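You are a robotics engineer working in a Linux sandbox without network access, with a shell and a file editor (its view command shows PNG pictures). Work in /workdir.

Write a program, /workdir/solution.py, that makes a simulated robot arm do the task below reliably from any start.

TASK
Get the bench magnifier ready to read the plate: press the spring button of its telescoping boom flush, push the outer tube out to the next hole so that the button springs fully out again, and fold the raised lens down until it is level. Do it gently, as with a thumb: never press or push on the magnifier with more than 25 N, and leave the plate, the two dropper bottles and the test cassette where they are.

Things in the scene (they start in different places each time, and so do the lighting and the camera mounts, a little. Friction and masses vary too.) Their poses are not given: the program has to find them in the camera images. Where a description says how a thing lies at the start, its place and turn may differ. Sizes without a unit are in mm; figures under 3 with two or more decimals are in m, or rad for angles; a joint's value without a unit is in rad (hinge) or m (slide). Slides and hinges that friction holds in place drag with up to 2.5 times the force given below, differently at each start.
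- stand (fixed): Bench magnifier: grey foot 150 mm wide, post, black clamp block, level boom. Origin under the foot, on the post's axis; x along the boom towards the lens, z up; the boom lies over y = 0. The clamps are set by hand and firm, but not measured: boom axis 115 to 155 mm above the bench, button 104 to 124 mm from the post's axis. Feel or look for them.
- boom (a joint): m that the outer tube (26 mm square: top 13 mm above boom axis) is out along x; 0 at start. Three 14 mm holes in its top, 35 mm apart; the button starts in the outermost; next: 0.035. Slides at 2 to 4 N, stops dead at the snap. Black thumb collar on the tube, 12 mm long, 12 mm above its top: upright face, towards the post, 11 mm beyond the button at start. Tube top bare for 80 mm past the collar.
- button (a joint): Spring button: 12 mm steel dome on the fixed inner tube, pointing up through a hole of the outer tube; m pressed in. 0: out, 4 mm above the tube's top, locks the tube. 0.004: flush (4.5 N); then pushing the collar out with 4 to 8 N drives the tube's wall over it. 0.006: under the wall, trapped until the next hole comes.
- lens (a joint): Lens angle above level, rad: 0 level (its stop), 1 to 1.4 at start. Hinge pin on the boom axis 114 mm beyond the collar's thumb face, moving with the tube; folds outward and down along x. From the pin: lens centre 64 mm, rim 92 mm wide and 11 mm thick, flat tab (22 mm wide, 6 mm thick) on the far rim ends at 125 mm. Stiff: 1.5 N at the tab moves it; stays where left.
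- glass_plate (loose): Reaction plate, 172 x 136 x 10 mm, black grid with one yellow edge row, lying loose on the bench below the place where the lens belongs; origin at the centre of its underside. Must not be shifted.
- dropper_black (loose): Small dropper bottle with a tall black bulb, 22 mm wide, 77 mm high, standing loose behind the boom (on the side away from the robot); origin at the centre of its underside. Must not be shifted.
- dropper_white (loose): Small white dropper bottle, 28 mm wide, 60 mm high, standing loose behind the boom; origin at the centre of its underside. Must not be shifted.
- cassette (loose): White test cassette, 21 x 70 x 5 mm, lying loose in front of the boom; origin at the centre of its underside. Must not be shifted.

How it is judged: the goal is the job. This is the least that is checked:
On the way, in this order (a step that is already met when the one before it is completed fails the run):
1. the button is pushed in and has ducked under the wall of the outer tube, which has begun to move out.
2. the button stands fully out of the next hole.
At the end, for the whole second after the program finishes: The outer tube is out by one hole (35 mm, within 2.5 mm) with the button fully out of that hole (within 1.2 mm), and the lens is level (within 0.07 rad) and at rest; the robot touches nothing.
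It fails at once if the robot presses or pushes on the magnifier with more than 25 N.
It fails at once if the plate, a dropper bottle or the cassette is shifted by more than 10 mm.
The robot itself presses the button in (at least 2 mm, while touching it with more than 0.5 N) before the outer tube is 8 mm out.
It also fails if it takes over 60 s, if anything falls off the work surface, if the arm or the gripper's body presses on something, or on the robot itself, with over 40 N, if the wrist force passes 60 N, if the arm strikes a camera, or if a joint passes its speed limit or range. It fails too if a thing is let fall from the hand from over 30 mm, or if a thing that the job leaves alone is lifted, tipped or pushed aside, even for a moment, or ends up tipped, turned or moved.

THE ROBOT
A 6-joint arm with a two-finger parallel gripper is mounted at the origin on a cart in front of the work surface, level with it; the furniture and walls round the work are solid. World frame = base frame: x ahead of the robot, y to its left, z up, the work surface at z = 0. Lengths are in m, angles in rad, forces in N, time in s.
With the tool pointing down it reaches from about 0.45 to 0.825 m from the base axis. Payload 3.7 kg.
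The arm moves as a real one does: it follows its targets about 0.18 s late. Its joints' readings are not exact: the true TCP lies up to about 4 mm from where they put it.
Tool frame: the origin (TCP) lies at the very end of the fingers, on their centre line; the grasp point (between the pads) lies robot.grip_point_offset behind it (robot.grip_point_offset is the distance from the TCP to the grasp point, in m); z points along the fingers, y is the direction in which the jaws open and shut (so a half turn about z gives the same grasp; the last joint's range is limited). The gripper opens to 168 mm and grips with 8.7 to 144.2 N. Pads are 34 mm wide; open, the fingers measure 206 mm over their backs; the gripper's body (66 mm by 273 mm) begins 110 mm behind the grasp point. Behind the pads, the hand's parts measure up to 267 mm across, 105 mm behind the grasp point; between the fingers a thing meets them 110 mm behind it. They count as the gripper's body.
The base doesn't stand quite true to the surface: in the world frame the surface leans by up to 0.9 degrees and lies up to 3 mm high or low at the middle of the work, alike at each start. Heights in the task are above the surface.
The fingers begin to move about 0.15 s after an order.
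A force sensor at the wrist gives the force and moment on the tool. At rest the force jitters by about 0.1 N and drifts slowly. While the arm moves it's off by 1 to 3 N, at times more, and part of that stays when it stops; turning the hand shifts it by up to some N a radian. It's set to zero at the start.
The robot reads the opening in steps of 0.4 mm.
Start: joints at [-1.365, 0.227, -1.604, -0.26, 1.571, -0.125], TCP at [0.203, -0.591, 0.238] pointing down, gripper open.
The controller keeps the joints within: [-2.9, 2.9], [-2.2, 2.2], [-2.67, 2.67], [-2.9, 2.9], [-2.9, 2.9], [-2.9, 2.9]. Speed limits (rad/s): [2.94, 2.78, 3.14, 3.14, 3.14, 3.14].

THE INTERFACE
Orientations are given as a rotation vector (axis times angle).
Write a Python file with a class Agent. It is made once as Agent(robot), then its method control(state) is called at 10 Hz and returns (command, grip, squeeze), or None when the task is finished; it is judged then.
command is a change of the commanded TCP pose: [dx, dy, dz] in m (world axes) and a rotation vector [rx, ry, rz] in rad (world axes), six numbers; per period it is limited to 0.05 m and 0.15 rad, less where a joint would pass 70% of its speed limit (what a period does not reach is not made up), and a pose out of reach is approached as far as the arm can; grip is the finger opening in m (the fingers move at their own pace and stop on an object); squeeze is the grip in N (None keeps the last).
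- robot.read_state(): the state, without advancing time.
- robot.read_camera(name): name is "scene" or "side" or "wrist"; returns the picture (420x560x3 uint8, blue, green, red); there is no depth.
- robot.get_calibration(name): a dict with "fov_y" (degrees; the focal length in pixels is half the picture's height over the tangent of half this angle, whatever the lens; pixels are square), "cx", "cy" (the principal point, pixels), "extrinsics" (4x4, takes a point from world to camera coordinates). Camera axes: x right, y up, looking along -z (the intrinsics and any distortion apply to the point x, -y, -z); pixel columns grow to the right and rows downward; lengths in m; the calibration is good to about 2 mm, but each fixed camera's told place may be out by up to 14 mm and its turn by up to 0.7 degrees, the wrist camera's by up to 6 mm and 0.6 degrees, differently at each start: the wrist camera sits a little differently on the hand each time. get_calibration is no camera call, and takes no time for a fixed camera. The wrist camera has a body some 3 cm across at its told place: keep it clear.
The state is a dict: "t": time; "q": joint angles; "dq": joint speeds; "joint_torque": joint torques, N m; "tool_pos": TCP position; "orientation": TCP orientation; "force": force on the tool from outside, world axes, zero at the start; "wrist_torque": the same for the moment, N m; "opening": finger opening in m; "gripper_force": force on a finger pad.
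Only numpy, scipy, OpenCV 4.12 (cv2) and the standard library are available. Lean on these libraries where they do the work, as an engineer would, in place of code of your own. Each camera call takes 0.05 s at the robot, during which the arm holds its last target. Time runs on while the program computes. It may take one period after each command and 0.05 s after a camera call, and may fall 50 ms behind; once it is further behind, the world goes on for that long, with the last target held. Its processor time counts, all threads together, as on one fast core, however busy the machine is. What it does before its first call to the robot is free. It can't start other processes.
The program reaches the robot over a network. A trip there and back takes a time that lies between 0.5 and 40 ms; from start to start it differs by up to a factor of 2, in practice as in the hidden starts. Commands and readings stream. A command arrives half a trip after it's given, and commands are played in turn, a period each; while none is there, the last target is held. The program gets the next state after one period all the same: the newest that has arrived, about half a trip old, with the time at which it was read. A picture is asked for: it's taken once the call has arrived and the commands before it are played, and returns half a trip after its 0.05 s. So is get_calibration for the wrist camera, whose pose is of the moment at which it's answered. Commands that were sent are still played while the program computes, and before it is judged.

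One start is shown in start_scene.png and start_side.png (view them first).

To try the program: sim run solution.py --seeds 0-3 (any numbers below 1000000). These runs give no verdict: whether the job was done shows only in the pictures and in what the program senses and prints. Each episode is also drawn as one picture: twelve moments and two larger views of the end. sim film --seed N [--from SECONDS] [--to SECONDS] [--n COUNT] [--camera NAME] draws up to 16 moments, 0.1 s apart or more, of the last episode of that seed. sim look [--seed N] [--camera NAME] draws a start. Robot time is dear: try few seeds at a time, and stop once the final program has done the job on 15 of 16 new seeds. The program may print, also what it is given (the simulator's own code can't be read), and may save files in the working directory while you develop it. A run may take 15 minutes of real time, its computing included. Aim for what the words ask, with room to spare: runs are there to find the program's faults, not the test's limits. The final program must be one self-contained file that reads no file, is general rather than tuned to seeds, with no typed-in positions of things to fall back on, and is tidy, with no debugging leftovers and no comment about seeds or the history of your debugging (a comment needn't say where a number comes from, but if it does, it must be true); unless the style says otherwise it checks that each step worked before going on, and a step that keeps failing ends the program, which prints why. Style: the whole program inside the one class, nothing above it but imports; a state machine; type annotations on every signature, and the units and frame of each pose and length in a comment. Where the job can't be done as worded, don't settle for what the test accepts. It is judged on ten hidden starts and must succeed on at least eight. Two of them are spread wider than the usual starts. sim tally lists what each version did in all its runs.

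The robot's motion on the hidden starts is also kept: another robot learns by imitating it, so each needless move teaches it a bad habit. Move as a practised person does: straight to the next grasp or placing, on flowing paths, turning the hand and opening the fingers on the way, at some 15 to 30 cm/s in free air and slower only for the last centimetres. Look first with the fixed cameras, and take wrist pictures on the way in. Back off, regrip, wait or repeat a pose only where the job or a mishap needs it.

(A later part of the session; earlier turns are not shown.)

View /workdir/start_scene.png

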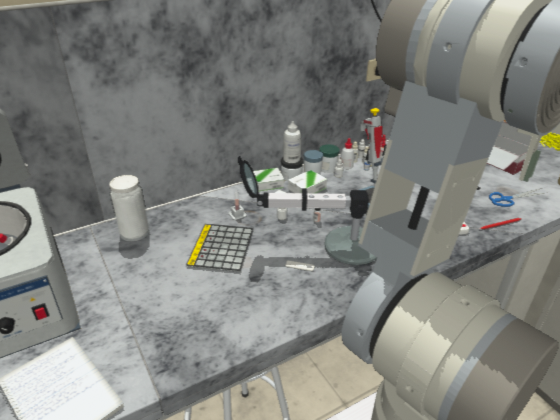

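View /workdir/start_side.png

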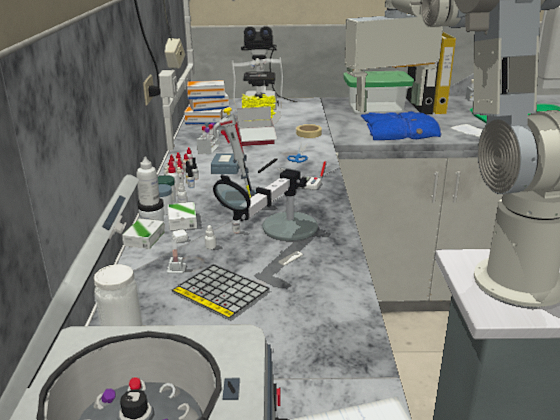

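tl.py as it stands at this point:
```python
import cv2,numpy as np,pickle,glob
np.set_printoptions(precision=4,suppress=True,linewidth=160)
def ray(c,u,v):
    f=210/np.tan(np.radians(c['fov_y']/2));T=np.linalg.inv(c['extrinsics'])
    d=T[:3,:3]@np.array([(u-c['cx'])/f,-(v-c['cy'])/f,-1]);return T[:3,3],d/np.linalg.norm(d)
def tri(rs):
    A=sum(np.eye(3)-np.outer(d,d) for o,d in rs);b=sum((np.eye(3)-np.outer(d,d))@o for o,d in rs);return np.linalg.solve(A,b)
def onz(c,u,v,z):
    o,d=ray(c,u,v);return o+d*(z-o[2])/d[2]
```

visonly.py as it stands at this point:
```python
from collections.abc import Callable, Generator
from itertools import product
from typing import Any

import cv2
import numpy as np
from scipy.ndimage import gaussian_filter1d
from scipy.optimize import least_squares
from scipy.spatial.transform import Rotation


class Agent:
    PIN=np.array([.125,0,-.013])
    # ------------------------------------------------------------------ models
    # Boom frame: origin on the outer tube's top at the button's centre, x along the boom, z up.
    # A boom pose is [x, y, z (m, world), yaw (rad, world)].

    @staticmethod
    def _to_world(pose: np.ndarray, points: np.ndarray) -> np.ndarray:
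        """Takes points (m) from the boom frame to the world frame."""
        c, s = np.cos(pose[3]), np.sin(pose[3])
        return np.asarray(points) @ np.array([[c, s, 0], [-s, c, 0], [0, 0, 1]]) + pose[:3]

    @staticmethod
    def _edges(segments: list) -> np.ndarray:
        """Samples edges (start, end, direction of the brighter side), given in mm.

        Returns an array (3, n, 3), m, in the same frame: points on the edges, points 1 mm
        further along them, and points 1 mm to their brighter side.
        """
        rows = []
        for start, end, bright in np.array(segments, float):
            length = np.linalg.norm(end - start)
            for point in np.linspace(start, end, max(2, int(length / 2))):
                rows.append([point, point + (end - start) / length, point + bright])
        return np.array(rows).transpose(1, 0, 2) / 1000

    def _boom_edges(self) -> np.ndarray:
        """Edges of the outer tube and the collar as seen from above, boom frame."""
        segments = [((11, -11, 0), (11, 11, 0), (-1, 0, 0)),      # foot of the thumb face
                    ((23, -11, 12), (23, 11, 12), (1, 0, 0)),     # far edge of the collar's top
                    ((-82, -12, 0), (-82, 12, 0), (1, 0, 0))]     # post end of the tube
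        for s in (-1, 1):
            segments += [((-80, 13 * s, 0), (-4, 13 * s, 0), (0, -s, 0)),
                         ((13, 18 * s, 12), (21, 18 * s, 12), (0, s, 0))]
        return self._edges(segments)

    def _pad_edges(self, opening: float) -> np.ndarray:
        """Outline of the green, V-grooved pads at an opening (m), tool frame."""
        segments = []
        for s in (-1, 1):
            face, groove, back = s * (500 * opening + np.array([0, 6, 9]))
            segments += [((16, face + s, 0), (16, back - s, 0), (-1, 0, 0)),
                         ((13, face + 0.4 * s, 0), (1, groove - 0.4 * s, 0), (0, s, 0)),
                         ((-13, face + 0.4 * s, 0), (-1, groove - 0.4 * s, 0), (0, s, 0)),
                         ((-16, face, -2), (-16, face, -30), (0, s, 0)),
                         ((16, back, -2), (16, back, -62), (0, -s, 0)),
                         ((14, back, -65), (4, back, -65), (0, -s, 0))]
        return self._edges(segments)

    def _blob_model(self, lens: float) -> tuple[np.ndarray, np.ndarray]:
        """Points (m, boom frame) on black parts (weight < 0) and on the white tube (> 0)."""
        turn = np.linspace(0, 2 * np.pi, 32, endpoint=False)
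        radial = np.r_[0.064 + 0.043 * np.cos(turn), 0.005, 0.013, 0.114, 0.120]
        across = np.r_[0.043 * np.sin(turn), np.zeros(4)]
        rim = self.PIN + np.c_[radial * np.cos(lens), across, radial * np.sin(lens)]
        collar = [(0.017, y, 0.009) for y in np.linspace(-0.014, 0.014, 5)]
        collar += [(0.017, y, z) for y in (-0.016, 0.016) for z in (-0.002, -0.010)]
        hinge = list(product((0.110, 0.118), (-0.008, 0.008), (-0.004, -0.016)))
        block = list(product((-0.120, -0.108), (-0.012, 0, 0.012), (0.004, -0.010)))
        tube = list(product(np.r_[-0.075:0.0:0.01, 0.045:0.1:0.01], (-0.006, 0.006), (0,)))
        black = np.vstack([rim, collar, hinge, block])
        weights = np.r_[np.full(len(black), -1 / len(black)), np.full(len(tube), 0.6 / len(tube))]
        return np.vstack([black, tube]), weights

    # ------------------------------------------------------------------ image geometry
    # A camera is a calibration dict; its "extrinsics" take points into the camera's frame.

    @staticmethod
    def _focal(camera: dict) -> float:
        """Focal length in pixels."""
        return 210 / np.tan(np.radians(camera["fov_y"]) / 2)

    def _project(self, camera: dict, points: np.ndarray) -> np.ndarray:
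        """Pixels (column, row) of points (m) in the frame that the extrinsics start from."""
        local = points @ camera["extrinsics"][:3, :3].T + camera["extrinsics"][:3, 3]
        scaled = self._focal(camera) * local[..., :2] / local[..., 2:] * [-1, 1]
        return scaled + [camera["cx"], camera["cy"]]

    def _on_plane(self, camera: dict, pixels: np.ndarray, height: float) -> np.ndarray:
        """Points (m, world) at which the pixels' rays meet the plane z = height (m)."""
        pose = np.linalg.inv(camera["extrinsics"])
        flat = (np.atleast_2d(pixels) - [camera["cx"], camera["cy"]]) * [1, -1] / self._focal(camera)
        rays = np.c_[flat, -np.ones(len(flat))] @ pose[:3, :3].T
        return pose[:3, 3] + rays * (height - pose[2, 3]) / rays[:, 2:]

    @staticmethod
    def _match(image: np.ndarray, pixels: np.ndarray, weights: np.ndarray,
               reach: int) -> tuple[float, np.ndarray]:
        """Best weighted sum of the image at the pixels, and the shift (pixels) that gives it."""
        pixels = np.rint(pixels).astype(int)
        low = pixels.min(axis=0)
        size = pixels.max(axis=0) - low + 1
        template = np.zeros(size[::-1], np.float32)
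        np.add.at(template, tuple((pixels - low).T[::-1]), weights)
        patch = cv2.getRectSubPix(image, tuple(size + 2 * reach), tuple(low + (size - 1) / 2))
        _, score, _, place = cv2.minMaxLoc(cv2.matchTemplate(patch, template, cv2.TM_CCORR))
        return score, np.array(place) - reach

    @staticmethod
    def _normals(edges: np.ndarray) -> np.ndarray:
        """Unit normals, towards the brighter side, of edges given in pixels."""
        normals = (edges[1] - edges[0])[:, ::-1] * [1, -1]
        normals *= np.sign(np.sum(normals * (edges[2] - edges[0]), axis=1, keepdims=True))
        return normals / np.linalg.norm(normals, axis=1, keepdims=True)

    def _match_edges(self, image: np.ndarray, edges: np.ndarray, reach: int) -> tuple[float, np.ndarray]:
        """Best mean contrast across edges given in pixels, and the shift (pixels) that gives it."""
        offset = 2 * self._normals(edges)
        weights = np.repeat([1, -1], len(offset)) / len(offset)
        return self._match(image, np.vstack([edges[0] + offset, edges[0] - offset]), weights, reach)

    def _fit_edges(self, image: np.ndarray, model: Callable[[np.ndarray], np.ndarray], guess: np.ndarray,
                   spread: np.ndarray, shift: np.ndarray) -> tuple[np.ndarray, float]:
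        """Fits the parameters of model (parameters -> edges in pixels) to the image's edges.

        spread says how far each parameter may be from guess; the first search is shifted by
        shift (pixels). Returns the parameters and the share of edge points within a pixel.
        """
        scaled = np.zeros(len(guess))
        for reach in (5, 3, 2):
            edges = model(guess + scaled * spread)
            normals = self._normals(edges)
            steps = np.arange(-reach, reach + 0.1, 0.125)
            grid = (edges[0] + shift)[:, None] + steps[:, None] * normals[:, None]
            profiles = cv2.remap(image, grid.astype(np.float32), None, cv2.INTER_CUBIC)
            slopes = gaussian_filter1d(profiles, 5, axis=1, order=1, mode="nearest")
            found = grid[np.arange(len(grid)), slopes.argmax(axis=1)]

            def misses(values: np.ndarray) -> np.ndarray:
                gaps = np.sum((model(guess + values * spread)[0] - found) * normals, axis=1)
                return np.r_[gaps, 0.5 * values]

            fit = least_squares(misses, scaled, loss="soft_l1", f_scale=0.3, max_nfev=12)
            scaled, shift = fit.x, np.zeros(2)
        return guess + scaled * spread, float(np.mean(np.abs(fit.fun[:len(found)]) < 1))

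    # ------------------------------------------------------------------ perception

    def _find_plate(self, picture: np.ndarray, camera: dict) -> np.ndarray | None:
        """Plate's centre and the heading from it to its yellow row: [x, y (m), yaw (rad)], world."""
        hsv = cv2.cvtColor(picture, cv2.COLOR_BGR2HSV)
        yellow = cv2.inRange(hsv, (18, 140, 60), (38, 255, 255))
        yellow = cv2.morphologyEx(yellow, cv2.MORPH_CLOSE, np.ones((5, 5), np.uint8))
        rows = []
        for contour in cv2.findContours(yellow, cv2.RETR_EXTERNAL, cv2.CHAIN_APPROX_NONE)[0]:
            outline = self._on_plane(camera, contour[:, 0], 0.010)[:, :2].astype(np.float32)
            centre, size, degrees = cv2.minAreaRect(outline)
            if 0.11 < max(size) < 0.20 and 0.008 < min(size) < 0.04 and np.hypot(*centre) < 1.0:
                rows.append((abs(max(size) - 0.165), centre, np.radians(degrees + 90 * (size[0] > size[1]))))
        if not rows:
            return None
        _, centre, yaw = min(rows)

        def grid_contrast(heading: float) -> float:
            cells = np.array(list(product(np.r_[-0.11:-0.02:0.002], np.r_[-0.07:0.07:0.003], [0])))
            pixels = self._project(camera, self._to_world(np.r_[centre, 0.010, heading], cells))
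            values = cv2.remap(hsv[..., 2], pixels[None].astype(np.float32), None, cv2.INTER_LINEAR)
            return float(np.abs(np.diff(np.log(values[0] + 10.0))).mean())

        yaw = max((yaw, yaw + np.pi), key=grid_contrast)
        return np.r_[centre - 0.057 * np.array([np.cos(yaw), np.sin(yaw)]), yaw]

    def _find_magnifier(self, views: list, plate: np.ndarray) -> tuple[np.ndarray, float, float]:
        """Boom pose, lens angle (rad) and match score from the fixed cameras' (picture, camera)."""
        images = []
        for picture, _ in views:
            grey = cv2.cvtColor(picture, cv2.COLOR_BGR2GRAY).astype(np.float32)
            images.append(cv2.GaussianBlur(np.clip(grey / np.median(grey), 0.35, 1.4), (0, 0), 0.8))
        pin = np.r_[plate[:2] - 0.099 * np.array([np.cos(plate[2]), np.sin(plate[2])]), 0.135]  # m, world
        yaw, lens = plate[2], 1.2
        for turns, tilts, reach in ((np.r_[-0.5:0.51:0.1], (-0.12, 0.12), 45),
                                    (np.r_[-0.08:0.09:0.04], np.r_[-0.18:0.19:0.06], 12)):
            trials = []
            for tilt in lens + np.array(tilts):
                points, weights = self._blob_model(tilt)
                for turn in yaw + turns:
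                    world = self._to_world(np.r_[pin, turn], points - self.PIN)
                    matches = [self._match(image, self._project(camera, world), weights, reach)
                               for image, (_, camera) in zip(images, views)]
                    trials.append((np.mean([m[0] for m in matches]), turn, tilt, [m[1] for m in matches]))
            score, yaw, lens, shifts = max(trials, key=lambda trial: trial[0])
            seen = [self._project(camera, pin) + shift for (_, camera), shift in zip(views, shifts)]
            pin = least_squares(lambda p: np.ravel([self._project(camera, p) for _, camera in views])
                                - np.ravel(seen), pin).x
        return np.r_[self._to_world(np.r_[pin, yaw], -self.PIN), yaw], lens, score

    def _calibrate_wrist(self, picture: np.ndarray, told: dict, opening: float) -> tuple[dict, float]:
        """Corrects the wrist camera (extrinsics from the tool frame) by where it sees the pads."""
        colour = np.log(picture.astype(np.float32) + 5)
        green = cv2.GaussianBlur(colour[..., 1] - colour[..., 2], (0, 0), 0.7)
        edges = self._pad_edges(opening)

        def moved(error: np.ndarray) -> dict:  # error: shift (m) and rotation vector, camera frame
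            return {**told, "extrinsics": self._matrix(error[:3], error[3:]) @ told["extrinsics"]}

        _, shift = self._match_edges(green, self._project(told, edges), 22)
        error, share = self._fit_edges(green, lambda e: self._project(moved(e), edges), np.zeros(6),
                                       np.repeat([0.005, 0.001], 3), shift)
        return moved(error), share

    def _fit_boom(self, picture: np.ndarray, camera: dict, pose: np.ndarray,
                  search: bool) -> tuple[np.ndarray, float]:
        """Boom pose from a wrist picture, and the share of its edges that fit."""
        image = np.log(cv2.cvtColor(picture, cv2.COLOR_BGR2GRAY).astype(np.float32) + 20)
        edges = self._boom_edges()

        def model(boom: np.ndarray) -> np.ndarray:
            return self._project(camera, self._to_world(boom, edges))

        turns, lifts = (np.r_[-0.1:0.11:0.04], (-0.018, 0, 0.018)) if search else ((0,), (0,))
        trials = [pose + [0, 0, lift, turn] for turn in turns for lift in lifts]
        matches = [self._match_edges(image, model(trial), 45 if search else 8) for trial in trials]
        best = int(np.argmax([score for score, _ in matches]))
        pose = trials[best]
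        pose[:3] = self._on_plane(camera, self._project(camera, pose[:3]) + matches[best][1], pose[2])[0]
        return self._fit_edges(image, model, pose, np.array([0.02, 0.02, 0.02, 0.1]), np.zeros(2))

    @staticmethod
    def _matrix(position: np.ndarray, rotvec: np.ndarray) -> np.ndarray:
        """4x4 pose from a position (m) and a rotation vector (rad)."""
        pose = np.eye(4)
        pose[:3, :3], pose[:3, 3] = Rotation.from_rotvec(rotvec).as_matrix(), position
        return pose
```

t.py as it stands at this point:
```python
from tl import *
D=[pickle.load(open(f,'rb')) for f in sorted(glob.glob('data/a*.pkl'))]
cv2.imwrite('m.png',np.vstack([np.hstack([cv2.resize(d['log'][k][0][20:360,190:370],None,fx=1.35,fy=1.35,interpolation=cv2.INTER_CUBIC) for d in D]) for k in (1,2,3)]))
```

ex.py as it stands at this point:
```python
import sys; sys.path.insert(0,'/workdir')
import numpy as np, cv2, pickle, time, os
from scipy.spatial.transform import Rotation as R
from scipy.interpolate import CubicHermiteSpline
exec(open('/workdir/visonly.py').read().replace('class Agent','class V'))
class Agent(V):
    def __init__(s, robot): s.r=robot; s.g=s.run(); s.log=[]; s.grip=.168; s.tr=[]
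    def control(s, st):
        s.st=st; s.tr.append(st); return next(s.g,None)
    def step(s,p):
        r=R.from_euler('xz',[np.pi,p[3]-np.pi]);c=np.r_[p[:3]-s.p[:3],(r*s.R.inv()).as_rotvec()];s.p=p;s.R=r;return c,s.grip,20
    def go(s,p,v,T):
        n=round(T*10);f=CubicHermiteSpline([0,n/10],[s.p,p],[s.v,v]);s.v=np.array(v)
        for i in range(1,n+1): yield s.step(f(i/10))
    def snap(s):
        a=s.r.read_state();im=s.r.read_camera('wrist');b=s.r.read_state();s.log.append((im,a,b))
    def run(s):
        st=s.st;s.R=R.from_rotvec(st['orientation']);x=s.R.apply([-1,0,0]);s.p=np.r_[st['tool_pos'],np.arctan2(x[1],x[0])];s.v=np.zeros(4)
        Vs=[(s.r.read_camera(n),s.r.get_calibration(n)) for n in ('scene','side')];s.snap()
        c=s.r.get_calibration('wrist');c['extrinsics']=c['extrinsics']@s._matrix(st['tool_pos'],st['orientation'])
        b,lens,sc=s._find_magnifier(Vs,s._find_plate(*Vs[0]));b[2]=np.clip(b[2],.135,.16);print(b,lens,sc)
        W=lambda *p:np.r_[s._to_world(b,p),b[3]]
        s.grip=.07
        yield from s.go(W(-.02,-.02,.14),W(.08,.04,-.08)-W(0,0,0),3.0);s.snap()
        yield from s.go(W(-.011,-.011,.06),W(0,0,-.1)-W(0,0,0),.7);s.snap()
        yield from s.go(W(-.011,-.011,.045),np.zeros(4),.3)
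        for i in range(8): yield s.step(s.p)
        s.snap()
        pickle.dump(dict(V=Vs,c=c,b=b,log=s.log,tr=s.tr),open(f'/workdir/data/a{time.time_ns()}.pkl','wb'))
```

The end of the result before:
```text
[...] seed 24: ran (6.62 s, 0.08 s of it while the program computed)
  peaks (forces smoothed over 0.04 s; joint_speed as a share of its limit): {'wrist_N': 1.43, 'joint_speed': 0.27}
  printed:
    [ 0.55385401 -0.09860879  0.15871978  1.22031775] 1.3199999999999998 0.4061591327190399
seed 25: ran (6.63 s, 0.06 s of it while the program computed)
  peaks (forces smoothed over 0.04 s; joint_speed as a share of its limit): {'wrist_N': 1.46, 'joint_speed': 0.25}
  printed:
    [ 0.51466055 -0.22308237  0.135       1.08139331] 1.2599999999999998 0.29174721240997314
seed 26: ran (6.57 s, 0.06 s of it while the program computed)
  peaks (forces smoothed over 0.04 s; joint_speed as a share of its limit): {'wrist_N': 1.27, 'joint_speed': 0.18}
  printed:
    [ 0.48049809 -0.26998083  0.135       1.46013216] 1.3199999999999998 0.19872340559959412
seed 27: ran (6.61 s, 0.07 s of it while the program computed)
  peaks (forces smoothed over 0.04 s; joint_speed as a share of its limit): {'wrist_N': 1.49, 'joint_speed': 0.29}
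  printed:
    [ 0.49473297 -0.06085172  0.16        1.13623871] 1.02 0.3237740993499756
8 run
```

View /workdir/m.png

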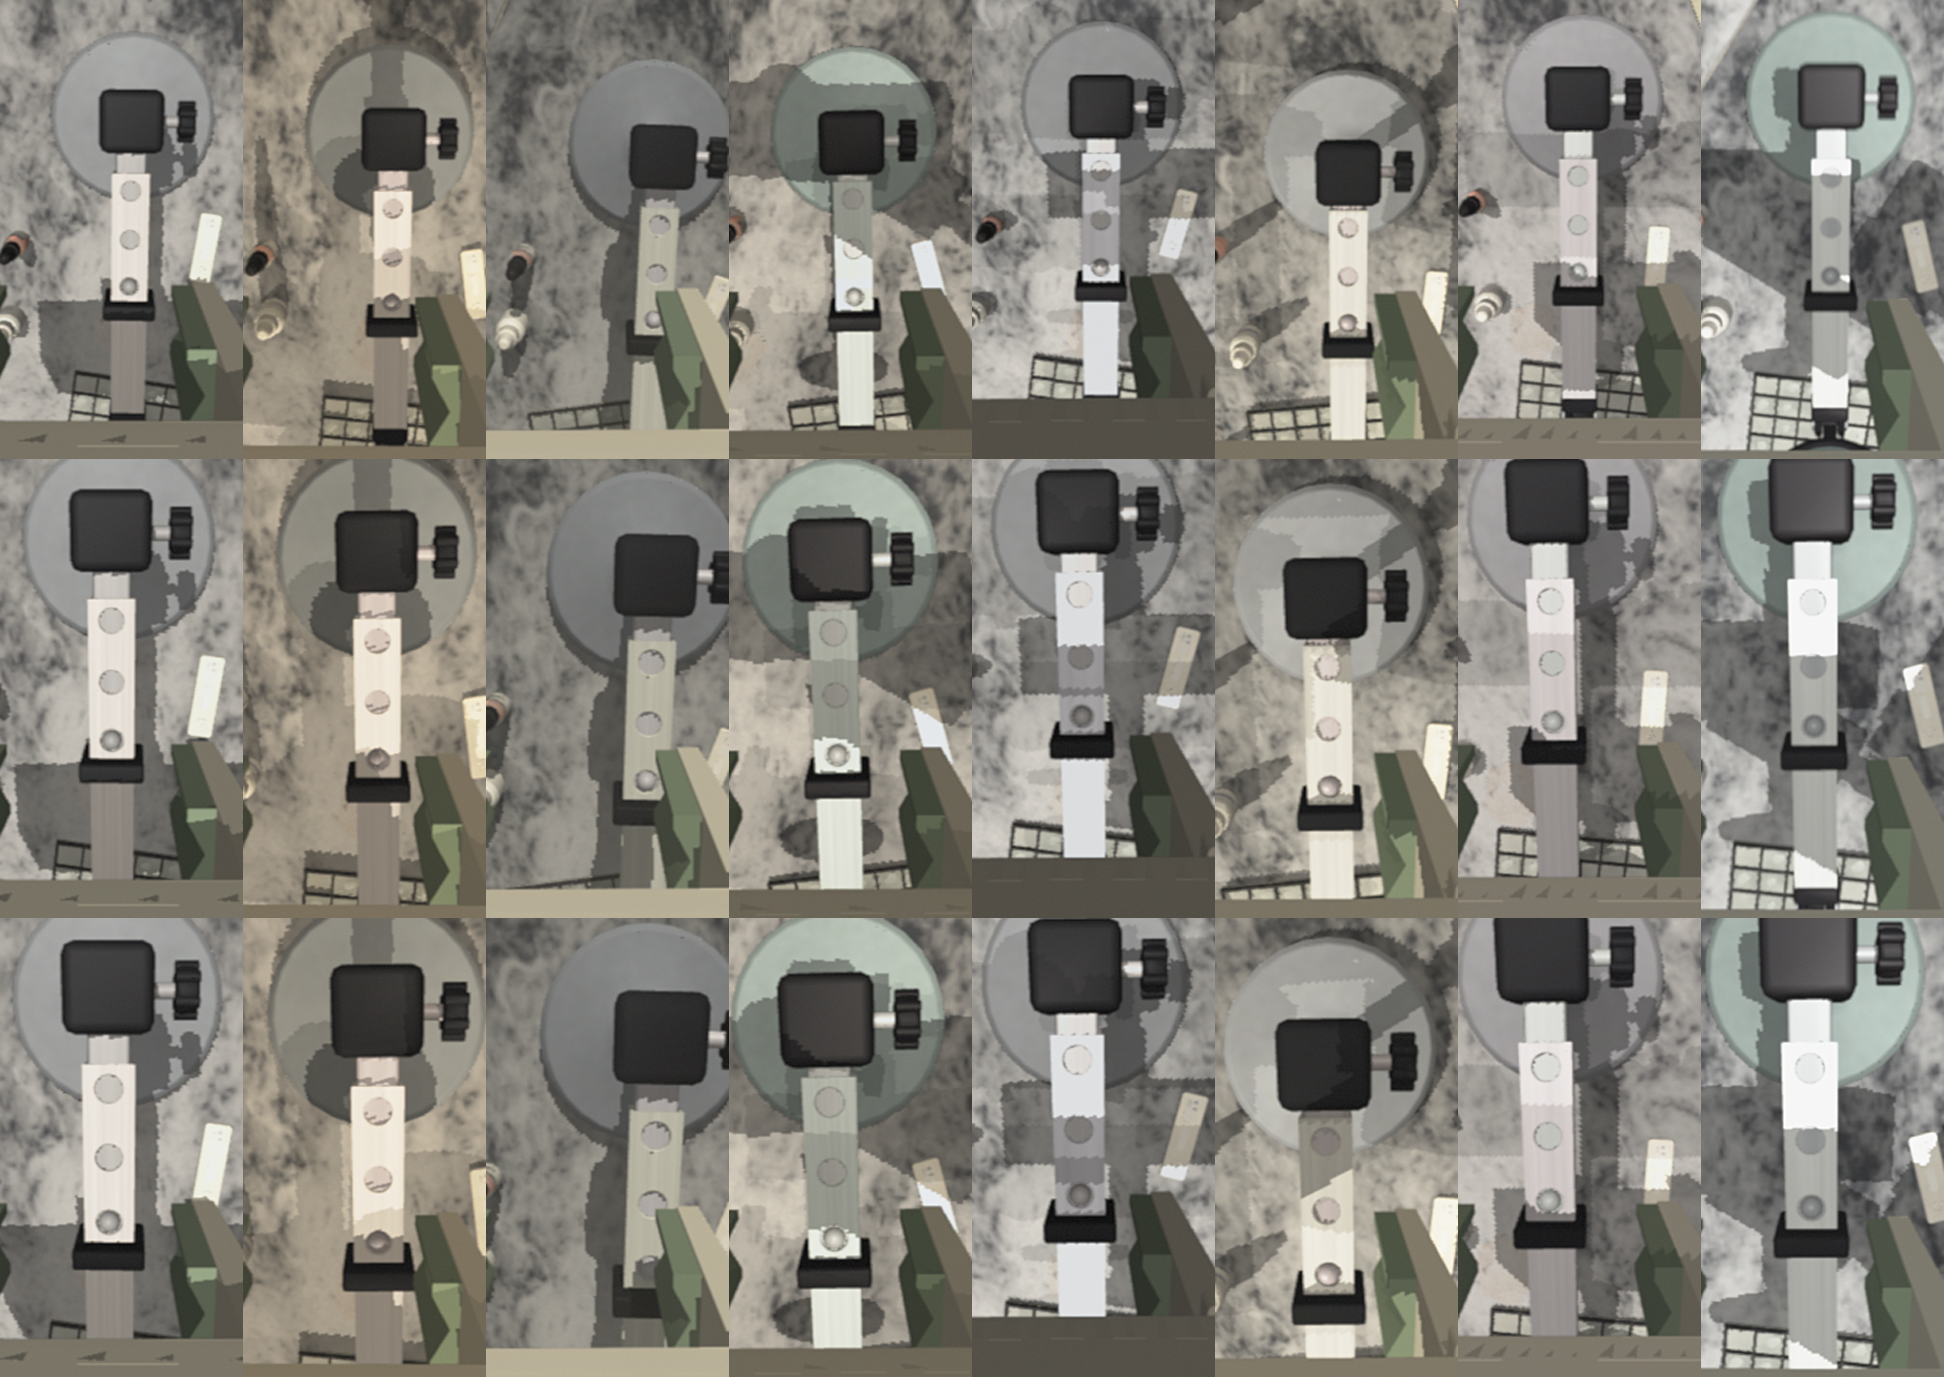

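```bash
cd /workdir; python3 - <<'E'
s=open('vis.txt').read()
s=s.replace("""(1, 0, 0)),     # far edge of the collar's top
                    ((-82, -12, 0), (-82, 12, 0), (1, 0, 0))]     # post end of the tube""","""(1, 0, 0))]     # far edge of the collar's top""")
a=s.index("        return self._fit_edges(image, model, pose");b=s.index("    @staticmethod\n    def _matrix")
s=s[:a]+'''        pose, _ = self._fit_edges(image, model, pose, np.array([0.02, 0.02, 0.002, 0.1]), np.zeros(2))
        pose, rims = self._scale_by_holes(image, camera, pose, 0.035 if search else 0.015)
        pose, share = self._fit_edges(image, model, pose, np.array([0.02, 0.02, 1e-5, 0.1]), np.zeros(2))
        return pose, share, rims

    def _scale_by_holes(self, image: np.ndarray, camera: dict, pose: np.ndarray,
                        span: float) -> tuple[np.ndarray, float]:
        """Slides the boom pose, by up to span (m) in height, along the line of sight to the collar
        until the dark rims of the two empty holes fit. Returns the pose and the rims' contrast."""
        foot = self._to_world(pose, [self.COLLAR, 0, 0])
        sight = np.linalg.inv(camera["extrinsics"])[:3, 3] - foot
        slides = np.r_[-span:span:0.0004][:, None] * sight / sight[2]
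        turn = np.linspace(0, 2 * np.pi, 40, endpoint=False)
        circle = np.c_[np.cos(turn), np.sin(turn), 0 * turn]
        rings = []
        for radius in (0.0055, 0.0068, 0.0082):
            points = np.vstack([radius * circle - [k * self.PITCH, 0, 0] for k in (1, 2)])
            pixels = self._project(camera, self._to_world(pose, points) + slides[:, None])
            rings.append(cv2.remap(image, pixels.astype(np.float32), None, cv2.INTER_CUBIC))
        contrast = np.clip((rings[0] + rings[2]) / 2 - rings[1], -0.08, 0.08).mean(axis=1)
        contrast = gaussian_filter1d(contrast, 2, mode="nearest")
        return pose + np.r_[slides[contrast.argmax()], 0], float(contrast.max())

'''+s[b:]
open('vis.txt','w').write(s)
E
(cat hd.txt; echo "class Agent:"; echo "    PIN=np.array([.125,0,-.013]);COLLAR=.011;PITCH=.035"; cat vis.txt) > visonly.py
cat > t.py <<'E'
from tl import *
import time,visonly
cv2.setNumThreads(1)
from scipy.spatial.transform import Rotation as R
A=visonly.Agent()
D=[pickle.load(open(f,'rb')) for f in sorted(glob.glob('data/a*.pkl'))]
for d in D:
    c,sh=A._calibrate_wrist(d['log'][0][0],d['c'],.1679);print('cam',(np.linalg.inv(c['extrinsics'])-np.linalg.inv(d['c']['extrinsics']))[:3,3]*1e3,sh,d['b'])
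    res=[]
    for k in (3,1,2):
        im,a,b=d['log'][k]
        for st in ((b,) if k==3 else (a,b)):
            cw={**c,'extrinsics':c['extrinsics']@np.linalg.inv(A._matrix(st['tool_pos'],st['orientation']))}
            t=time.time();p,s,r=A._fit_boom(im,cw,d['b'],True)
            if k==3: p0=p;print('  ',p,round(s,2),round(r,3),time.time()-t)
            else: print('     ',k,round(st['t'],3),((p-p0)*1e3).round(1),round(s,2),round(r,3))
E
OMP_NUM_THREADS=1 python3 t.py
```

```text
cam [-1.0157 -1.1624  0.7945] 0.796875 [ 0.5709 -0.0846  0.151   1.4174]
   [ 0.5752 -0.0846  0.1441  1.4151] 0.79 0.078 0.03369784355163574
      1 3.283 [-1.2 -1.3  0.5 -0.4] 0.8 0.072
      1 3.35 [-0.4  6.  -3.8 -3.7] 0.81 0.072
      2 4.05 [-0.2  0.   2.5  0.4] 0.82 0.076
      2 4.117 [-0.5 -0.3 -5.6  0.3] 0.82 0.077
cam [ 2.128  -1.6739  3.6695] 0.9140625 [ 0.5728 -0.0914  0.135   1.2826]
   [ 0.566  -0.0812  0.1266  1.2907] 0.85 0.057 0.034915924072265625
      1 3.308 [-1.7 -2.3  1.4  4. ] 0.98 0.048
      1 3.383 [ 0.3  6.5 -3.6 -0.9] 0.98 0.048
      2 4.083 [-0.2  0.2  3.3  5.2] 0.91 0.056
      2 4.158 [-0.7 -0.1 -5.7  4.7] 0.91 0.056
cam [ 0.3337 -1.1325  1.1233] 0.9453125 [ 0.5445 -0.1885  0.1434  1.3229]
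   [ 0.5255 -0.1637  0.1481  1.2908] 0.87 0.051 0.03680706024169922
      1 3.275 [-0.3 -2.2  4.9  0.5] 0.88 0.038
      1 3.342 [ 0.7  4.8  0.4 -1.8] 0.84 0.037
      2 4.042 [ 0.1 -0.3  3.6 -1.1] 0.81 0.047
      2 4.108 [-0.2 -0.6 -4.6 -1.6] 0.8 0.047
cam [ 3.1569 -2.0172 -2.4746] 0.828125 [ 0.4856 -0.1259  0.1365  1.6839]
   [ 0.4919 -0.1244  0.1451  1.7037] 0.56 0.075 0.03549671173095703
      1 3.308 [-0.3 -1.2 -1.7 -0.3] 0.69 0.059
      1 3.392 [-1.3  7.  -6.9 -2.5] 0.69 0.058
      2 4.092 [ 0.2  0.2  3.2 -3. ] 0.52 0.068
      2 4.175 [-0.1  0.1 -7.6 -3. ] 0.57 0.066
cam [-3.6853  3.8024 -2.3081] 0.7265625 [ 0.5539 -0.0986  0.1587  1.2203]
   [ 0.549  -0.108   0.1512  1.2364] 0.7 0.067 0.03320646286010742
      1 3.3 [-1.1 -2.4  3.2  0.7] 0.8 0.066
      1 3.367 [ 0.7  5.3 -0.8 -3.3] 0.78 0.066
      2 4.067 [ 0.2 -0.2  2.8 -4.2] 0.76 0.066
      2 4.142 [-0.3 -0.5 -5.9 -5.3] 0.73 0.066
cam [ 3.5605  3.1187 -0.4492] 0.828125 [ 0.5147 -0.2231  0.135   1.0814]
   [ 0.5227 -0.2021  0.1389  1.0653] 0.66 0.009 0.035631418228149414
      1 3.3 [-2.  -3.6  3.3 29.8] 0.99 0.055
      1 3.375 [ 0.7  4.3 -1.9 23.9] 0.99 0.055
      2 4.075 [-0.9 -0.9  5.1 35.4] 0.83 0.061
      2 4.15 [-1.3 -1.1 -3.9 35.1] 0.83 0.061
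cam [ 0.5095 -4.4941 -2.7302] 0.8359375 [ 0.4947 -0.0609  0.16    1.1362]
   [ 0.5055 -0.0784  0.1527  1.1531] 0.85 0.07 0.03641223907470703
      1 3.292 [-1.6 -1.5  0.7 -1.5] 0.92 0.066
      1 3.367 [ 0.3  7.5 -4.  -6.7] 0.92 0.066
      2 4.067 [-0.1 -0.   2.4 -1.1] 0.88 0.069
      2 4.133 [-0.6 -0.3 -5.3 -1.8] 0.87 0.069
cam [5.5008 0.8041 1.2534] 0.8359375 [ 0.4805 -0.27    0.135   1.4601]
   [ 0.4793 -0.2864  0.1345  1.4698] 0.71 0.052 0.035045623779296875
      1 3.267 [ 0.3  0.3  0.1 -1.3] 0.84 0.028
      1 3.333 [ 0.3  6.6 -4.  -4.3] 0.81 0.028
      2 4.033 [0.2 0.1 0.6 0.1] 0.75 0.046
      2 4.1 [-0.2 -0.2 -7.4  0.1] 0.81 0.046
```

```bash
cd /workdir; sed -i 's/found = grid\[np.arange(len(grid)), slopes.argmax(axis=1)\]/found = grid[np.arange(len(grid)), np.abs(slopes).argmax(axis=1)]/' vis.txt
(cat hd.txt; echo "class Agent:"; echo "    PIN=np.array([.125,0,-.013]);COLLAR=.011;PITCH=.035"; cat vis.txt) > visonly.py
python3 - <<'E'
s=open('t.py').read()
s=s.replace("for st in ((b,) if k==3 else (a,b)):","u=(b['t']-.05-a['t'])/(b['t']-a['t'])\n        for st in [dict(t=b['t'],tool_pos=a['tool_pos']*(1-u)+u*b['tool_pos'],orientation=(R.from_rotvec(a['orientation'])*(R.from_rotvec(a['orientation']).inv()*R.from_rotvec(b['orientation']))**u).as_rotvec())]:")
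open('t.py','w').write(s)
s=open('ex.py').read()
a=s.index("        s.grip=.07")
s=s[:a]+'''        c,_=s._calibrate_wrist(s.log[0][0],c,st['opening'])
        def fit(search):
            s.snap();im,a,e=s.log[-1];u=(e['t']-.05-a['t'])/(e['t']-a['t']);ra=R.from_rotvec(a['orientation'])
            T=s._matrix(a['tool_pos']*(1-u)+u*e['tool_pos'],(ra*(ra.inv()*R.from_rotvec(e['orientation']))**u).as_rotvec())
            p,sh,r=s._fit_boom(im,{**c,'extrinsics':c['extrinsics']@np.linalg.inv(T)},b.copy(),search);print(p,sh,r);b[:]=p
        s.grip=.1
        yield from s.go(W(-.02,-.02,.14),W(.08,.04,-.08)-W(0,0,0),3.0);fit(True)
        yield from s.go(W(-.011,-.011,.06),W(0,0,-.1)-W(0,0,0),.7);fit(False);s.grip=0
        yield from s.go(W(-.011,-.011,.018),np.zeros(4),.8)
        for i in range(4): yield s.step(s.p)
        Rb=R.from_euler('z',b[3]).inv();f0=s.st['force'].copy();F=lambda:Rb.apply(s.st['force']-f0)
        def mv(*d):
            print(f"{s.st['t']:.2f}",(Rb.apply(s.p[:3]-b[:3])*1e3).round(2),(Rb.apply(s.st['tool_pos']-b[:3])*1e3).round(2),F().round(1))
            return s.step(s.p+W(*d)-W(0,0,0))
        np.set_printoptions(suppress=True)
        while F()[2]<6.5 and s.p[2]>b[2]-.008: yield mv(0,0,-.0012 if s.p[2]>b[2]+.009 and F()[2]<2 else -.0003)
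        for i in range(5): yield mv(0,0,0)
        x=0
        while np.linalg.norm(F())<17 and x<.047:
            d=.0004 if x<.014 or x>.036 else .0015; x+=d; yield mv(d,0,.0003 if .014<x<.024 else 0)
        for i in range(4): yield mv(0,0,0)
        for i in range(5): yield mv(-.0008,0,0)
        for i in range(5): yield mv(0,0,.005)
'''
open('ex.py','w').write(s)
E
OMP_NUM_THREADS=1 python3 t.py; sim run ex.py --seeds 20
```

```text
cam [-1.0157 -1.1624  0.7945] 0.796875 [ 0.5709 -0.0846  0.151   1.4174]
   [ 0.5752 -0.0846  0.1441  1.4151] 0.79 0.078 0.029035568237304688
      1 3.35 [-1.   0.4 -0.4 -1.2] 0.81 0.071
      2 4.117 [-0.3 -0.1  0.5  0.4] 0.84 0.077
cam [ 2.128  -1.6739  3.6695] 0.9140625 [ 0.5728 -0.0914  0.135   1.2826]
   [ 0.566  -0.0812  0.1266  1.2905] 0.87 0.057 0.029304981231689453
      1 3.383 [-1.   0.6  0.   2.9] 0.98 0.048
      2 4.158 [-0.4  0.2  0.1  5.4] 0.92 0.056
cam [ 0.3337 -1.1325  1.1233] 0.9453125 [ 0.5445 -0.1885  0.1434  1.3229]
   [ 0.5255 -0.1641  0.1487  1.2903] 0.85 0.05 0.030452489852905273
      1 3.342 [ 0.1 -0.3  3.5 -1.8] 0.83 0.037
      2 4.108 [ 0.  -0.3  1.5  0.2] 0.82 0.045
cam [ 3.1569 -2.0172 -2.4746] 0.828125 [ 0.4856 -0.1259  0.1365  1.6839]
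   [ 0.492  -0.1232  0.1427  1.7011] 0.74 0.073 0.03146934509277344
      1 3.392 [-1.1  0.9 -1.4  1. ] 0.92 0.058
      2 4.175 [-0.6 -0.1 -1.1  4.9] 0.79 0.071
cam [-3.6853  3.8024 -2.3081] 0.7265625 [ 0.5539 -0.0986  0.1587  1.2203]
   [ 0.5494 -0.1081  0.1511  1.2295] 0.85 0.068 0.029851198196411133
      1 3.367 [-0.4  0.   0.4  0.1] 0.77 0.067
      2 4.142 [-0.3 -0.3  0.1 -0.8] 0.81 0.066
cam [ 3.5605  3.1187 -0.4492] 0.828125 [ 0.5147 -0.2231  0.135   1.0814]
   [ 0.5215 -0.2035  0.142   1.0971] 0.85 0.054 0.030257463455200195
      1 3.375 [ 0.2  0.5 -1.8 -4.1] 0.99 0.055
      2 4.15 [ 0.3  0.3 -1.1 -0.3] 0.84 0.061
cam [ 0.5094 -4.4934 -2.7296] 0.8359375 [ 0.4947 -0.0609  0.16    1.1362]
   [ 0.5055 -0.0784  0.1527  1.153 ] 0.84 0.07 0.029323339462280273
      1 3.367 [-1.   1.5 -0.8 -3. ] 0.92 0.066
      2 4.133 [-0.2 -0.1  0.5 -1.3] 0.88 0.069
cam [5.5008 0.8041 1.2534] 0.8359375 [ 0.4805 -0.27    0.135   1.4601]
   [ 0.4793 -0.2864  0.1345  1.4699] 0.71 0.051 0.030591249465942383
      1 3.333 [ 0.3  1.9 -0.8 -2.2] 0.8 0.028
      2 4.1 [ 0.1 -0.  -1.2  0. ] 0.77 0.046
seed 20: ran (20.84 s, 0.08 s of it while the program computed)
  peaks (forces smoothed over 0.04 s; joint_speed as a share of its limit): {'wrist_N': 18.64, 'joint_speed': 0.23}
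  printed:
    [ 0.544473   -0.1884601   0.14336296  1.32293804] 1.2000000000000002 0.3882550299167633
    [ 0.52511702 -0.16298549  0.14818943  1.29610771] 0.9622641509433962 0.044861603528261185
    [ 0.52527782 -0.16343501  0.14811373  1.29584921] 0.9433962264150944 0.04810384660959244
    5.33 [-11. -11.  18.] [-11.38 -11.39  19.31] [0. 0. 0.]
    5.42 [-11.  -11.   16.8] [-11.37 -11.36  19.16] [ 0.3  0.4 -0. ]
    5.53 [-11.  -11.   15.6] [-11.38 -11.4   18.67] [0.3 0.2 0.3]
    5.62 [-11.  -11.   14.4] [-11.36 -11.31  17.54] [0.5 0.  0.2]
    5.72 [-11.  -11.   13.2] [-11.35 -11.21  16.21] [ 0.4  0.2 -0.4]
    5.83 [-11. -11.  12.] [-11.34 -11.2   14.99] [ 0.5  0.3 -0.7]
    5.92 [-11.  -11.   10.8] [-11.34 -11.21  13.83] [-0.2 -0.3 -0.4]
    6.03 [-11.  -11.    9.6] [-11.35 -11.23  12.68] [-0.1  0.  -0.5]
    6.12 [-11.  -11.    8.4] [-11.35 -11.23  11.49] [ 0.6 -0.3 -0.5]
    6.22 [-11.  -11.    8.1] [-11.34 -11.22  10.3 ] [ 0.5 -0.3  0.4]
    6.33 [-11.  -11.    7.8] [-11.33 -11.14   9.37] [0.4 0.2 0.3]
    6.42 [-11.  -11.    7.5] [-11.35 -11.2    8.98] [ 0.6 -0.1  0. ]
    6.53 [-11.  -11.    7.2] [-11.36 -11.27   8.76] [ 0.4 -0.2  0.2]
    6.62 [-11.  -11.    6.9] [-11.36 -11.28   8.46] [ 0.4 -0.1  0. ]
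    6.72 [-11.  -11.    6.6] [-11.35 -11.26   8.12] [ 0.1 -0.  -0.1]
    6.83 [-11.  -11.    6.3] [-11.35 -11.25   7.79] [ 0.7  0.  -0.1]
    6.92 [-11. -11.   6.] [-11.41 -11.24   7.47] [ 0.2  0.1 -0.1]
    7.03 [-11.  -11.    5.7] [-11.46 -11.23   7.17] [0.2 0.2 0.2]
    7.12 [-11.  -11.    5.4] [-11.47 -11.23   6.86] [ 0.1  0.  -0.2]
    7.22 [-11.  -11.    5.1] [-11.47 -11.23   6.56] [ 0.3 -0.  -0.2]
    7.33 [-11.  -11.    4.8] [-11.47 -11.23   6.26] [-0.1  0.1 -0.4]
    7.42 [-11.  -11.    4.5] [-11.47 -11.23   5.96] [ 0.2 -0.2 -0.3]
    7.53 [-11.  -11.    4.2] [-11.47 -11.23   5.66] [ 0.2 -0.  -0.1]
    7.62 [-11.  -11.    3.9] [-11.47 -11.23   5.36] [ 0.2 -0.1 -0.4]
    7.72 [-11.  -11.    3.6] [-11.47 -11.23   5.06] [ 0.5  0.2 -0.5]
    7.83 [-11.  -11.    3.3] [-11.47 -11.23   4.76] [ 0.8  0.1 -0. ]
    7.92 [-11. -11.   3.] [-11.47 -11.23   4.46] [ 0.6  0.  -0.4]
    8.03 [-11.  -11.    2.7] [-11.47 -11.23   4.16] [ 0.6 -0.2 -0.1]
    8.12 [-11.  -11.    2.4] [-11.47 -11.23   3.86] [ 0.6 -0.1 -0.2]
    8.22 [-11.  -11.    2.1] [-11.47 -11.23   3.56] [ 0.7 -0.2 -0. ]
    8.32 [-11.  -11.    1.8] [-11.47 -11.23   3.26] [ 0.7  0.3 -0.1]
    8.43 [-11.  -11.    1.5] [-11.47 -11.23   2.96] [ 0.3 -0.  -0.3]
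    8.53 [-11.  -11.    1.2] [-11.48 -11.29   2.73] [0.7 0.1 0.9]
    8.62 [-11.  -11.    0.9] [-11.48 -11.35   2.52] [0.9 0.8 1.8]
    8.72 [-11.  -11.    0.6] [-11.48 -11.33   2.21] [0.9 1.1 1.7]
    8.82 [-11.  -11.    0.3] [-11.48 -11.32   1.88] [0.8 0.6 2.1]
    8.93 [-11. -11.   0.] [-11.48 -11.31   1.56] [0.5 0.9 2.3]
    9.03 [-11.  -11.   -0.3] [-11.47 -11.3    1.25] [0.5 0.5 2.5]
    9.12 [-11.  -11.   -0.6] [-11.47 -11.3    0.94] [0.6 0.5 2.4]
    9.22 [-11.  -11.   -0.9] [-11.47 -11.3    0.64] [0.8 0.7 2.8]
    9.32 [-11.  -11.   -1.2] [-11.47 -11.29   0.34] [0.8 0.8 3.3]
    9.43 [-11.  -11.   -1.5] [-11.47 -11.29   0.03] [0.8 0.5 3.6]
    9.53 [-11.  -11.   -1.8] [-11.47 -11.29  -0.27] [0.7 0.5 3.7]
    9.62 [-11.  -11.   -2.1] [-11.47 -11.29  -0.57] [0.8 0.4 3.6]
    9.72 [-11.  -11.   -2.4] [-11.47 -11.28  -0.87] [0.7 0.4 3.8]
    9.82 [-11.  -11.   -2.7] [-11.47 -11.29  -1.17] [1.  0.7 3.9]
    9.93 [-11. -11.  -3.] [-11.46 -11.35  -1.41] [0.7 1.4 5.9]
    10.03 [-11.  -11.   -3.3] [-11.45 -11.44  -1.55] [1.3 2.9 8.2]
    10.12 [-11.  -11.   -3.3] [-11.44 -11.53  -1.68] [ 1.6  4.2 10.2]
    10.22 [-11.  -11.   -3.3] [-11.43 -11.59  -1.76] [ 2.2  5.1 11.5]
    10.32 [-11.  -11.   -3.3] [-11.43 -11.61  -1.77] [ 2.2  5.5 11.6]
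    10.43 [-11.  -11.   -3.3] [-11.43 -11.61  -1.77] [ 2.1  5.5 11.7]
    10.53 [-11.  -11.   -3.3] [-11.43 -11.61  -1.77] [ 2.3  5.5 11.5]
    10.62 [-10.6 -11.   -3.3] [-11.43 -11.61  -1.77] [ 2.4  5.5 11.7]
    10.72 [-10.2 -11.   -3.3] [-11.43 -11.61  -1.78] [ 2.4  5.6 11.6]
    10.82 [ -9.8 -11.   -3.3] [-11.43 -11.61  -1.77] [ 1.8  5.8 12. ]
    10.93 [ -9.4 -11.   -3.3] [-11.41 -11.61  -1.77] [-0.5  5.5 11.5]
    11.03 [ -9.  -11.   -3.3] [-11.41 -11.59  -1.77] [-1.6  5.1 11.2]
    11.12 [ -8.6 -11.   -3.3] [-11.39 -11.56  -1.76] [-3.5  4.8 10.7]
    11.22 [ -8.2 -11.   -3.3] [-11.38 -11.54  -1.75] [-4.5  4.4 10.4]
    11.32 [ -7.8 -11.   -3.3] [-11.34 -11.52  -1.74] [-5.5  4.2 10.1]
    11.43 [ -7.4 -11.   -3.3] [-11.28 -11.5   -1.74] [-6.7  3.4  9.5]
    11.53 [ -7.  -11.   -3.3] [-11.05 -11.5   -1.74] [-7.   3.2  9.6]
    11.62 [ -6.6 -11.   -3.3] [-10.66 -11.56  -1.71] [-6.   2.1  9. ]
    11.72 [ -6.2 -11.   -3.3] [-10.23 -11.62  -1.68] [-5.9  1.3  8.5]
    11.82 [ -5.8 -11.   -3.3] [ -9.82 -11.66  -1.67] [-5.5  1.3  8.2]
    11.93 [ -5.4 -11.   -3.3] [ -9.4  -11.69  -1.66] [-5.6  1.2  7.9]
    12.03 [ -5.  -11.   -3.3] [ -8.99 -11.71  -1.65] [-6.   0.7  7.8]
    12.12 [ -4.6 -11.   -3.3] [ -8.59 -11.73  -1.65] [-5.8  0.2  7.7]
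    12.22 [ -4.2 -11.   -3.3] [ -8.19 -11.73  -1.68] [-6.2  0.4  7.6]
    12.32 [ -3.8 -11.   -3.3] [ -7.8  -11.74  -1.68] [-6.5  0.4  8. ]
    12.43 [ -3.4 -11.   -3.3] [ -7.41 -11.75  -1.7 ] [-6.3  0.3  8. ]
    12.53 [ -3.  -11.   -3.3] [ -7.02 -11.75  -1.71] [-6.5  0.9  7.5]
    12.62 [ -2.6 -11.   -3.3] [ -6.62 -11.77  -1.71] [-6.3  0.4  7.9]
    12.72 [ -2.2 -11.   -3.3] [ -6.22 -11.77  -1.73] [-6.5  0.4  7.7]
    12.82 [ -1.8 -11.   -3.3] [ -5.83 -11.77  -1.74] [-6.2  0.4  8. ]
    12.93 [ -1.4 -11.   -3.3] [ -5.44 -11.78  -1.75] [-6.5  0.3  8.2]
    13.03 [ -1.  -11.   -3.3] [ -5.07 -11.78  -1.76] [-6.7  0.2  8. ]
    13.12 [ -0.6 -11.   -3.3] [ -4.7  -11.79  -1.77] [-6.9  0.9  8.2]
    13.22 [ -0.2 -11.   -3.3] [ -4.3  -11.79  -1.78] [-7.1  0.5  8.1]
    13.32 [  0.2 -11.   -3.3] [ -3.9  -11.79  -1.79] [-6.7  0.7  8.5]
    13.43 [  0.6 -11.   -3.3] [ -3.49 -11.8   -1.8 ] [-6.8  0.3  8.8]
    13.53 [  1.  -11.   -3.3] [ -3.09 -11.8   -1.81] [-6.7  0.6  8.8]
    13.62 [  1.4 -11.   -3.3] [ -2.71 -11.8   -1.82] [-7.   0.7  8.9]
    13.72 [  1.8 -11.   -3.3] [ -2.46 -11.79  -1.83] [-8.   0.2  8.5]
    13.82 [  2.2 -11.   -3.3] [ -2.3  -11.77  -1.83] [-8.9  0.1  8.2]
    13.93 [  2.6 -11.   -3.3] [ -2.2  -11.75  -1.83] [-9.6 -0.1  7.7]
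    14.03 [  3.  -11.   -3.3] [ -1.78 -11.74  -1.85] [-9.2 -0.2  7.6]
    14.12 [  3.4 -11.   -3. ] [ -1.49 -11.74  -1.85] [-10.1  -0.2   7.1]
    14.22 [  4.9 -11.   -2.7] [ -1.28 -11.73  -1.85] [-11.   -0.5   7.2]
    14.32 [  6.4 -11.   -2.4] [ -0.46 -11.75  -1.8 ] [-8.9 -0.3  6.5]
    14.43 [  7.9 -11.   -2.1] [  1.6  -11.7   -1.73] [-5.3 -1.2  6.5]
    14.53 [  9.4 -11.   -1.8] [  3.52 -11.58  -1.63] [-4.7 -2.1  4.3]
    14.62 [ 10.9 -11.   -1.5] [  5.15 -11.42  -1.55] [-5.3 -3.5  3.9]
    14.72 [ 12.4 -11.   -1.2] [  6.72 -11.26  -1.48] [-5.3 -5.1  3. ]
    14.82 [ 13.9 -11.   -1.2] [  8.27 -11.11  -1.38] [-4.8 -4.7  2.2]
    14.93 [ 15.4 -11.   -1.2] [  9.77 -11.06  -1.28] [-5.3 -5.6  0.7]
    15.03 [ 16.9 -11.   -1.2] [ 11.27 -11.03  -1.28] [-5.5 -6.3  0.6]
    15.12 [ 18.4 -11.   -1.2] [ 12.77 -11.03  -1.28] [-5.6 -5.7  0.8]
    15.22 [ 19.9 -11.   -1.2] [ 14.27 -11.02  -1.29] [-5.6 -6.1  0.9]
    15.32 [ 21.4 -11.   -1.2] [ 15.77 -11.01  -1.29] [-5.  -5.7  0.8]
    15.43 [ 22.9 -11.   -1.2] [ 17.27 -11.01  -1.29] [-5.  -5.9  0.5]
    15.53 [ 24.4 -11.   -1.2] [ 18.77 -11.    -1.28] [-5.1 -5.8  0.2]
    15.62 [ 25.9 -11.   -1.2] [ 20.27 -10.99  -1.27] [-5.2 -5.5  0.1]
    15.72 [ 26.3 -11.   -1.2] [ 21.97 -10.98  -1.29] [-3.9 -5.3 -0.5]
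    15.82 [ 26.7 -11.   -1.2] [ 23.57 -10.88  -1.39] [-0.  -2.5  0.7]
    15.93 [ 27.1 -11.   -1.2] [ 24.37 -10.69  -1.5 ] [-4.4 -2.6  1.6]
    16.02 [ 27.5 -11.   -1.2] [ 24.93 -10.72  -1.45] [-4.3 -2.6  0.9]
    16.12 [ 27.9 -11.   -1.2] [ 25.44 -10.7   -1.41] [-3.8 -2.7  0.4]
    16.23 [ 28.3 -11.   -1.2] [ 26.02 -10.72  -1.2 ] [-4.1 -2.7 -0.9]
    16.32 [ 28.7 -11.   -1.2] [ 26.52 -10.69  -1.19] [-3.9 -2.5 -1.1]
    16.43 [ 29.1 -11.   -1.2] [ 27.05 -10.72  -1.13] [-4.6 -2.6 -1.5]
    16.52 [ 29.5 -11.   -1.2] [ 27.57 -10.72  -1.09] [-4.7 -2.3 -1.6]
    16.62 [ 29.9 -11.   -1.2] [ 28.02 -10.73  -1.05] [-4.4 -2.6 -1.8]
    16.73 [ 30.3 -11.   -1.2] [ 28.41 -10.72  -1.05] [-4.4 -2.4 -2.1]
    16.82 [ 30.7 -11.   -1.2] [ 28.8  -10.72  -1.03] [-4.4 -2.5 -2.2]
    16.93 [ 31.1 -11.   -1.2] [ 29.2  -10.72  -1.03] [-4.9 -2.5 -2.2]
    17.02 [ 31.5 -11.   -1.2] [ 29.6  -10.71  -1.02] [-4.5 -2.5 -2.3]
    17.12 [ 31.9 -11.   -1.2] [ 30.   -10.71  -1.  ] [-4.7 -2.5 -2.4]
    17.23 [ 32.3 -11.   -1.2] [ 30.35 -10.71  -0.99] [-6.3 -2.7 -2.6]
    17.32 [ 32.7 -11.   -1.2] [ 30.46 -10.7   -0.97] [-7.7 -2.7 -2.9]
    17.43 [ 33.1 -11.   -1.2] [ 30.52 -10.69  -0.95] [-8.8 -2.8 -3.2]
    17.52 [ 33.5 -11.   -1.2] [ 30.58 -10.68  -0.93] [-9.7 -2.5 -3.4]
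    17.62 [ 33.9 -11.   -1.2] [ 30.63 -10.66  -0.91] [-10.4  -2.7  -3.4]
    17.73 [ 34.3 -11.   -1.2] [ 30.68 -10.64  -0.89] [-11.7  -2.7  -3.7]
    17.82 [ 34.7 -11.   -1.2] [ 30.73 -10.63  -0.86] [-12.9  -2.8  -4. ]
    17.93 [ 35.1 -11.   -1.2] [ 30.78 -10.62  -0.83] [-13.8  -3.1  -4. ]
    18.02 [ 35.5 -11.   -1.2] [ 30.83 -10.6   -0.81] [-15.   -3.1  -4.3]
    18.12 [ 35.9 -11.   -1.2] [ 30.88 -10.59  -0.78] [-16.1  -3.1  -4.5]
    18.23 [ 35.9 -11.   -1.2] [ 30.92 -10.57  -0.76] [-17.   -3.4  -4.6]
    18.32 [ 35.9 -11.   -1.2] [ 30.95 -10.56  -0.75] [-17.5  -3.2  -4.7]
    18.43 [ 35.9 -11.   -1.2] [ 30.96 -10.57  -0.74] [-17.6  -3.2  -4.8]
    18.52 [ 35.9 -11.   -1.2] [ 30.96 -10.57  -0.74] [-17.8  -3.4  -5. ]
    18.62 [ 35.1 -11.   -1.2] [ 30.96 -10.57  -0.74] [-17.5  -3.4  -4.7]
    18.73 [ 34.3 -11.   -1.2] [ 30.96 -10.57  -0.74] [-17.8  -3.2  -4.7]
    18.82 [ 33.5 -11.   -1.2] [ 30.93 -10.57  -0.74] [-14.5  -3.1  -4.5]
    18.93 [ 32.7 -11.   -1.2] [ 30.92 -10.63  -0.75] [-12.4  -3.   -4.5]
    19.02 [ 31.9 -11.   -1.2] [ 30.91 -10.68  -0.78] [-9.7 -3.1 -4.4]
    19.12 [ 31.9 -11.    3.8] [ 30.9  -10.6   -0.86] [-7.5 -3.3 -4. ]
    19.23 [ 31.9 -11.    8.8] [ 30.82 -10.02   0.24] [-6.6 -4.3 -7.3]
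    19.32 [ 31.9 -11.   13.8] [30.89 -9.48  3.58] [-6.3 -1.4 -6.6]
    19.43 [ 31.9 -11.   18.8] [30.95 -9.52  8.38] [-9.5  1.2 -4.2]
seed 20 drawn, picture: /workdir/pics/film_22_20.png
1 run
```

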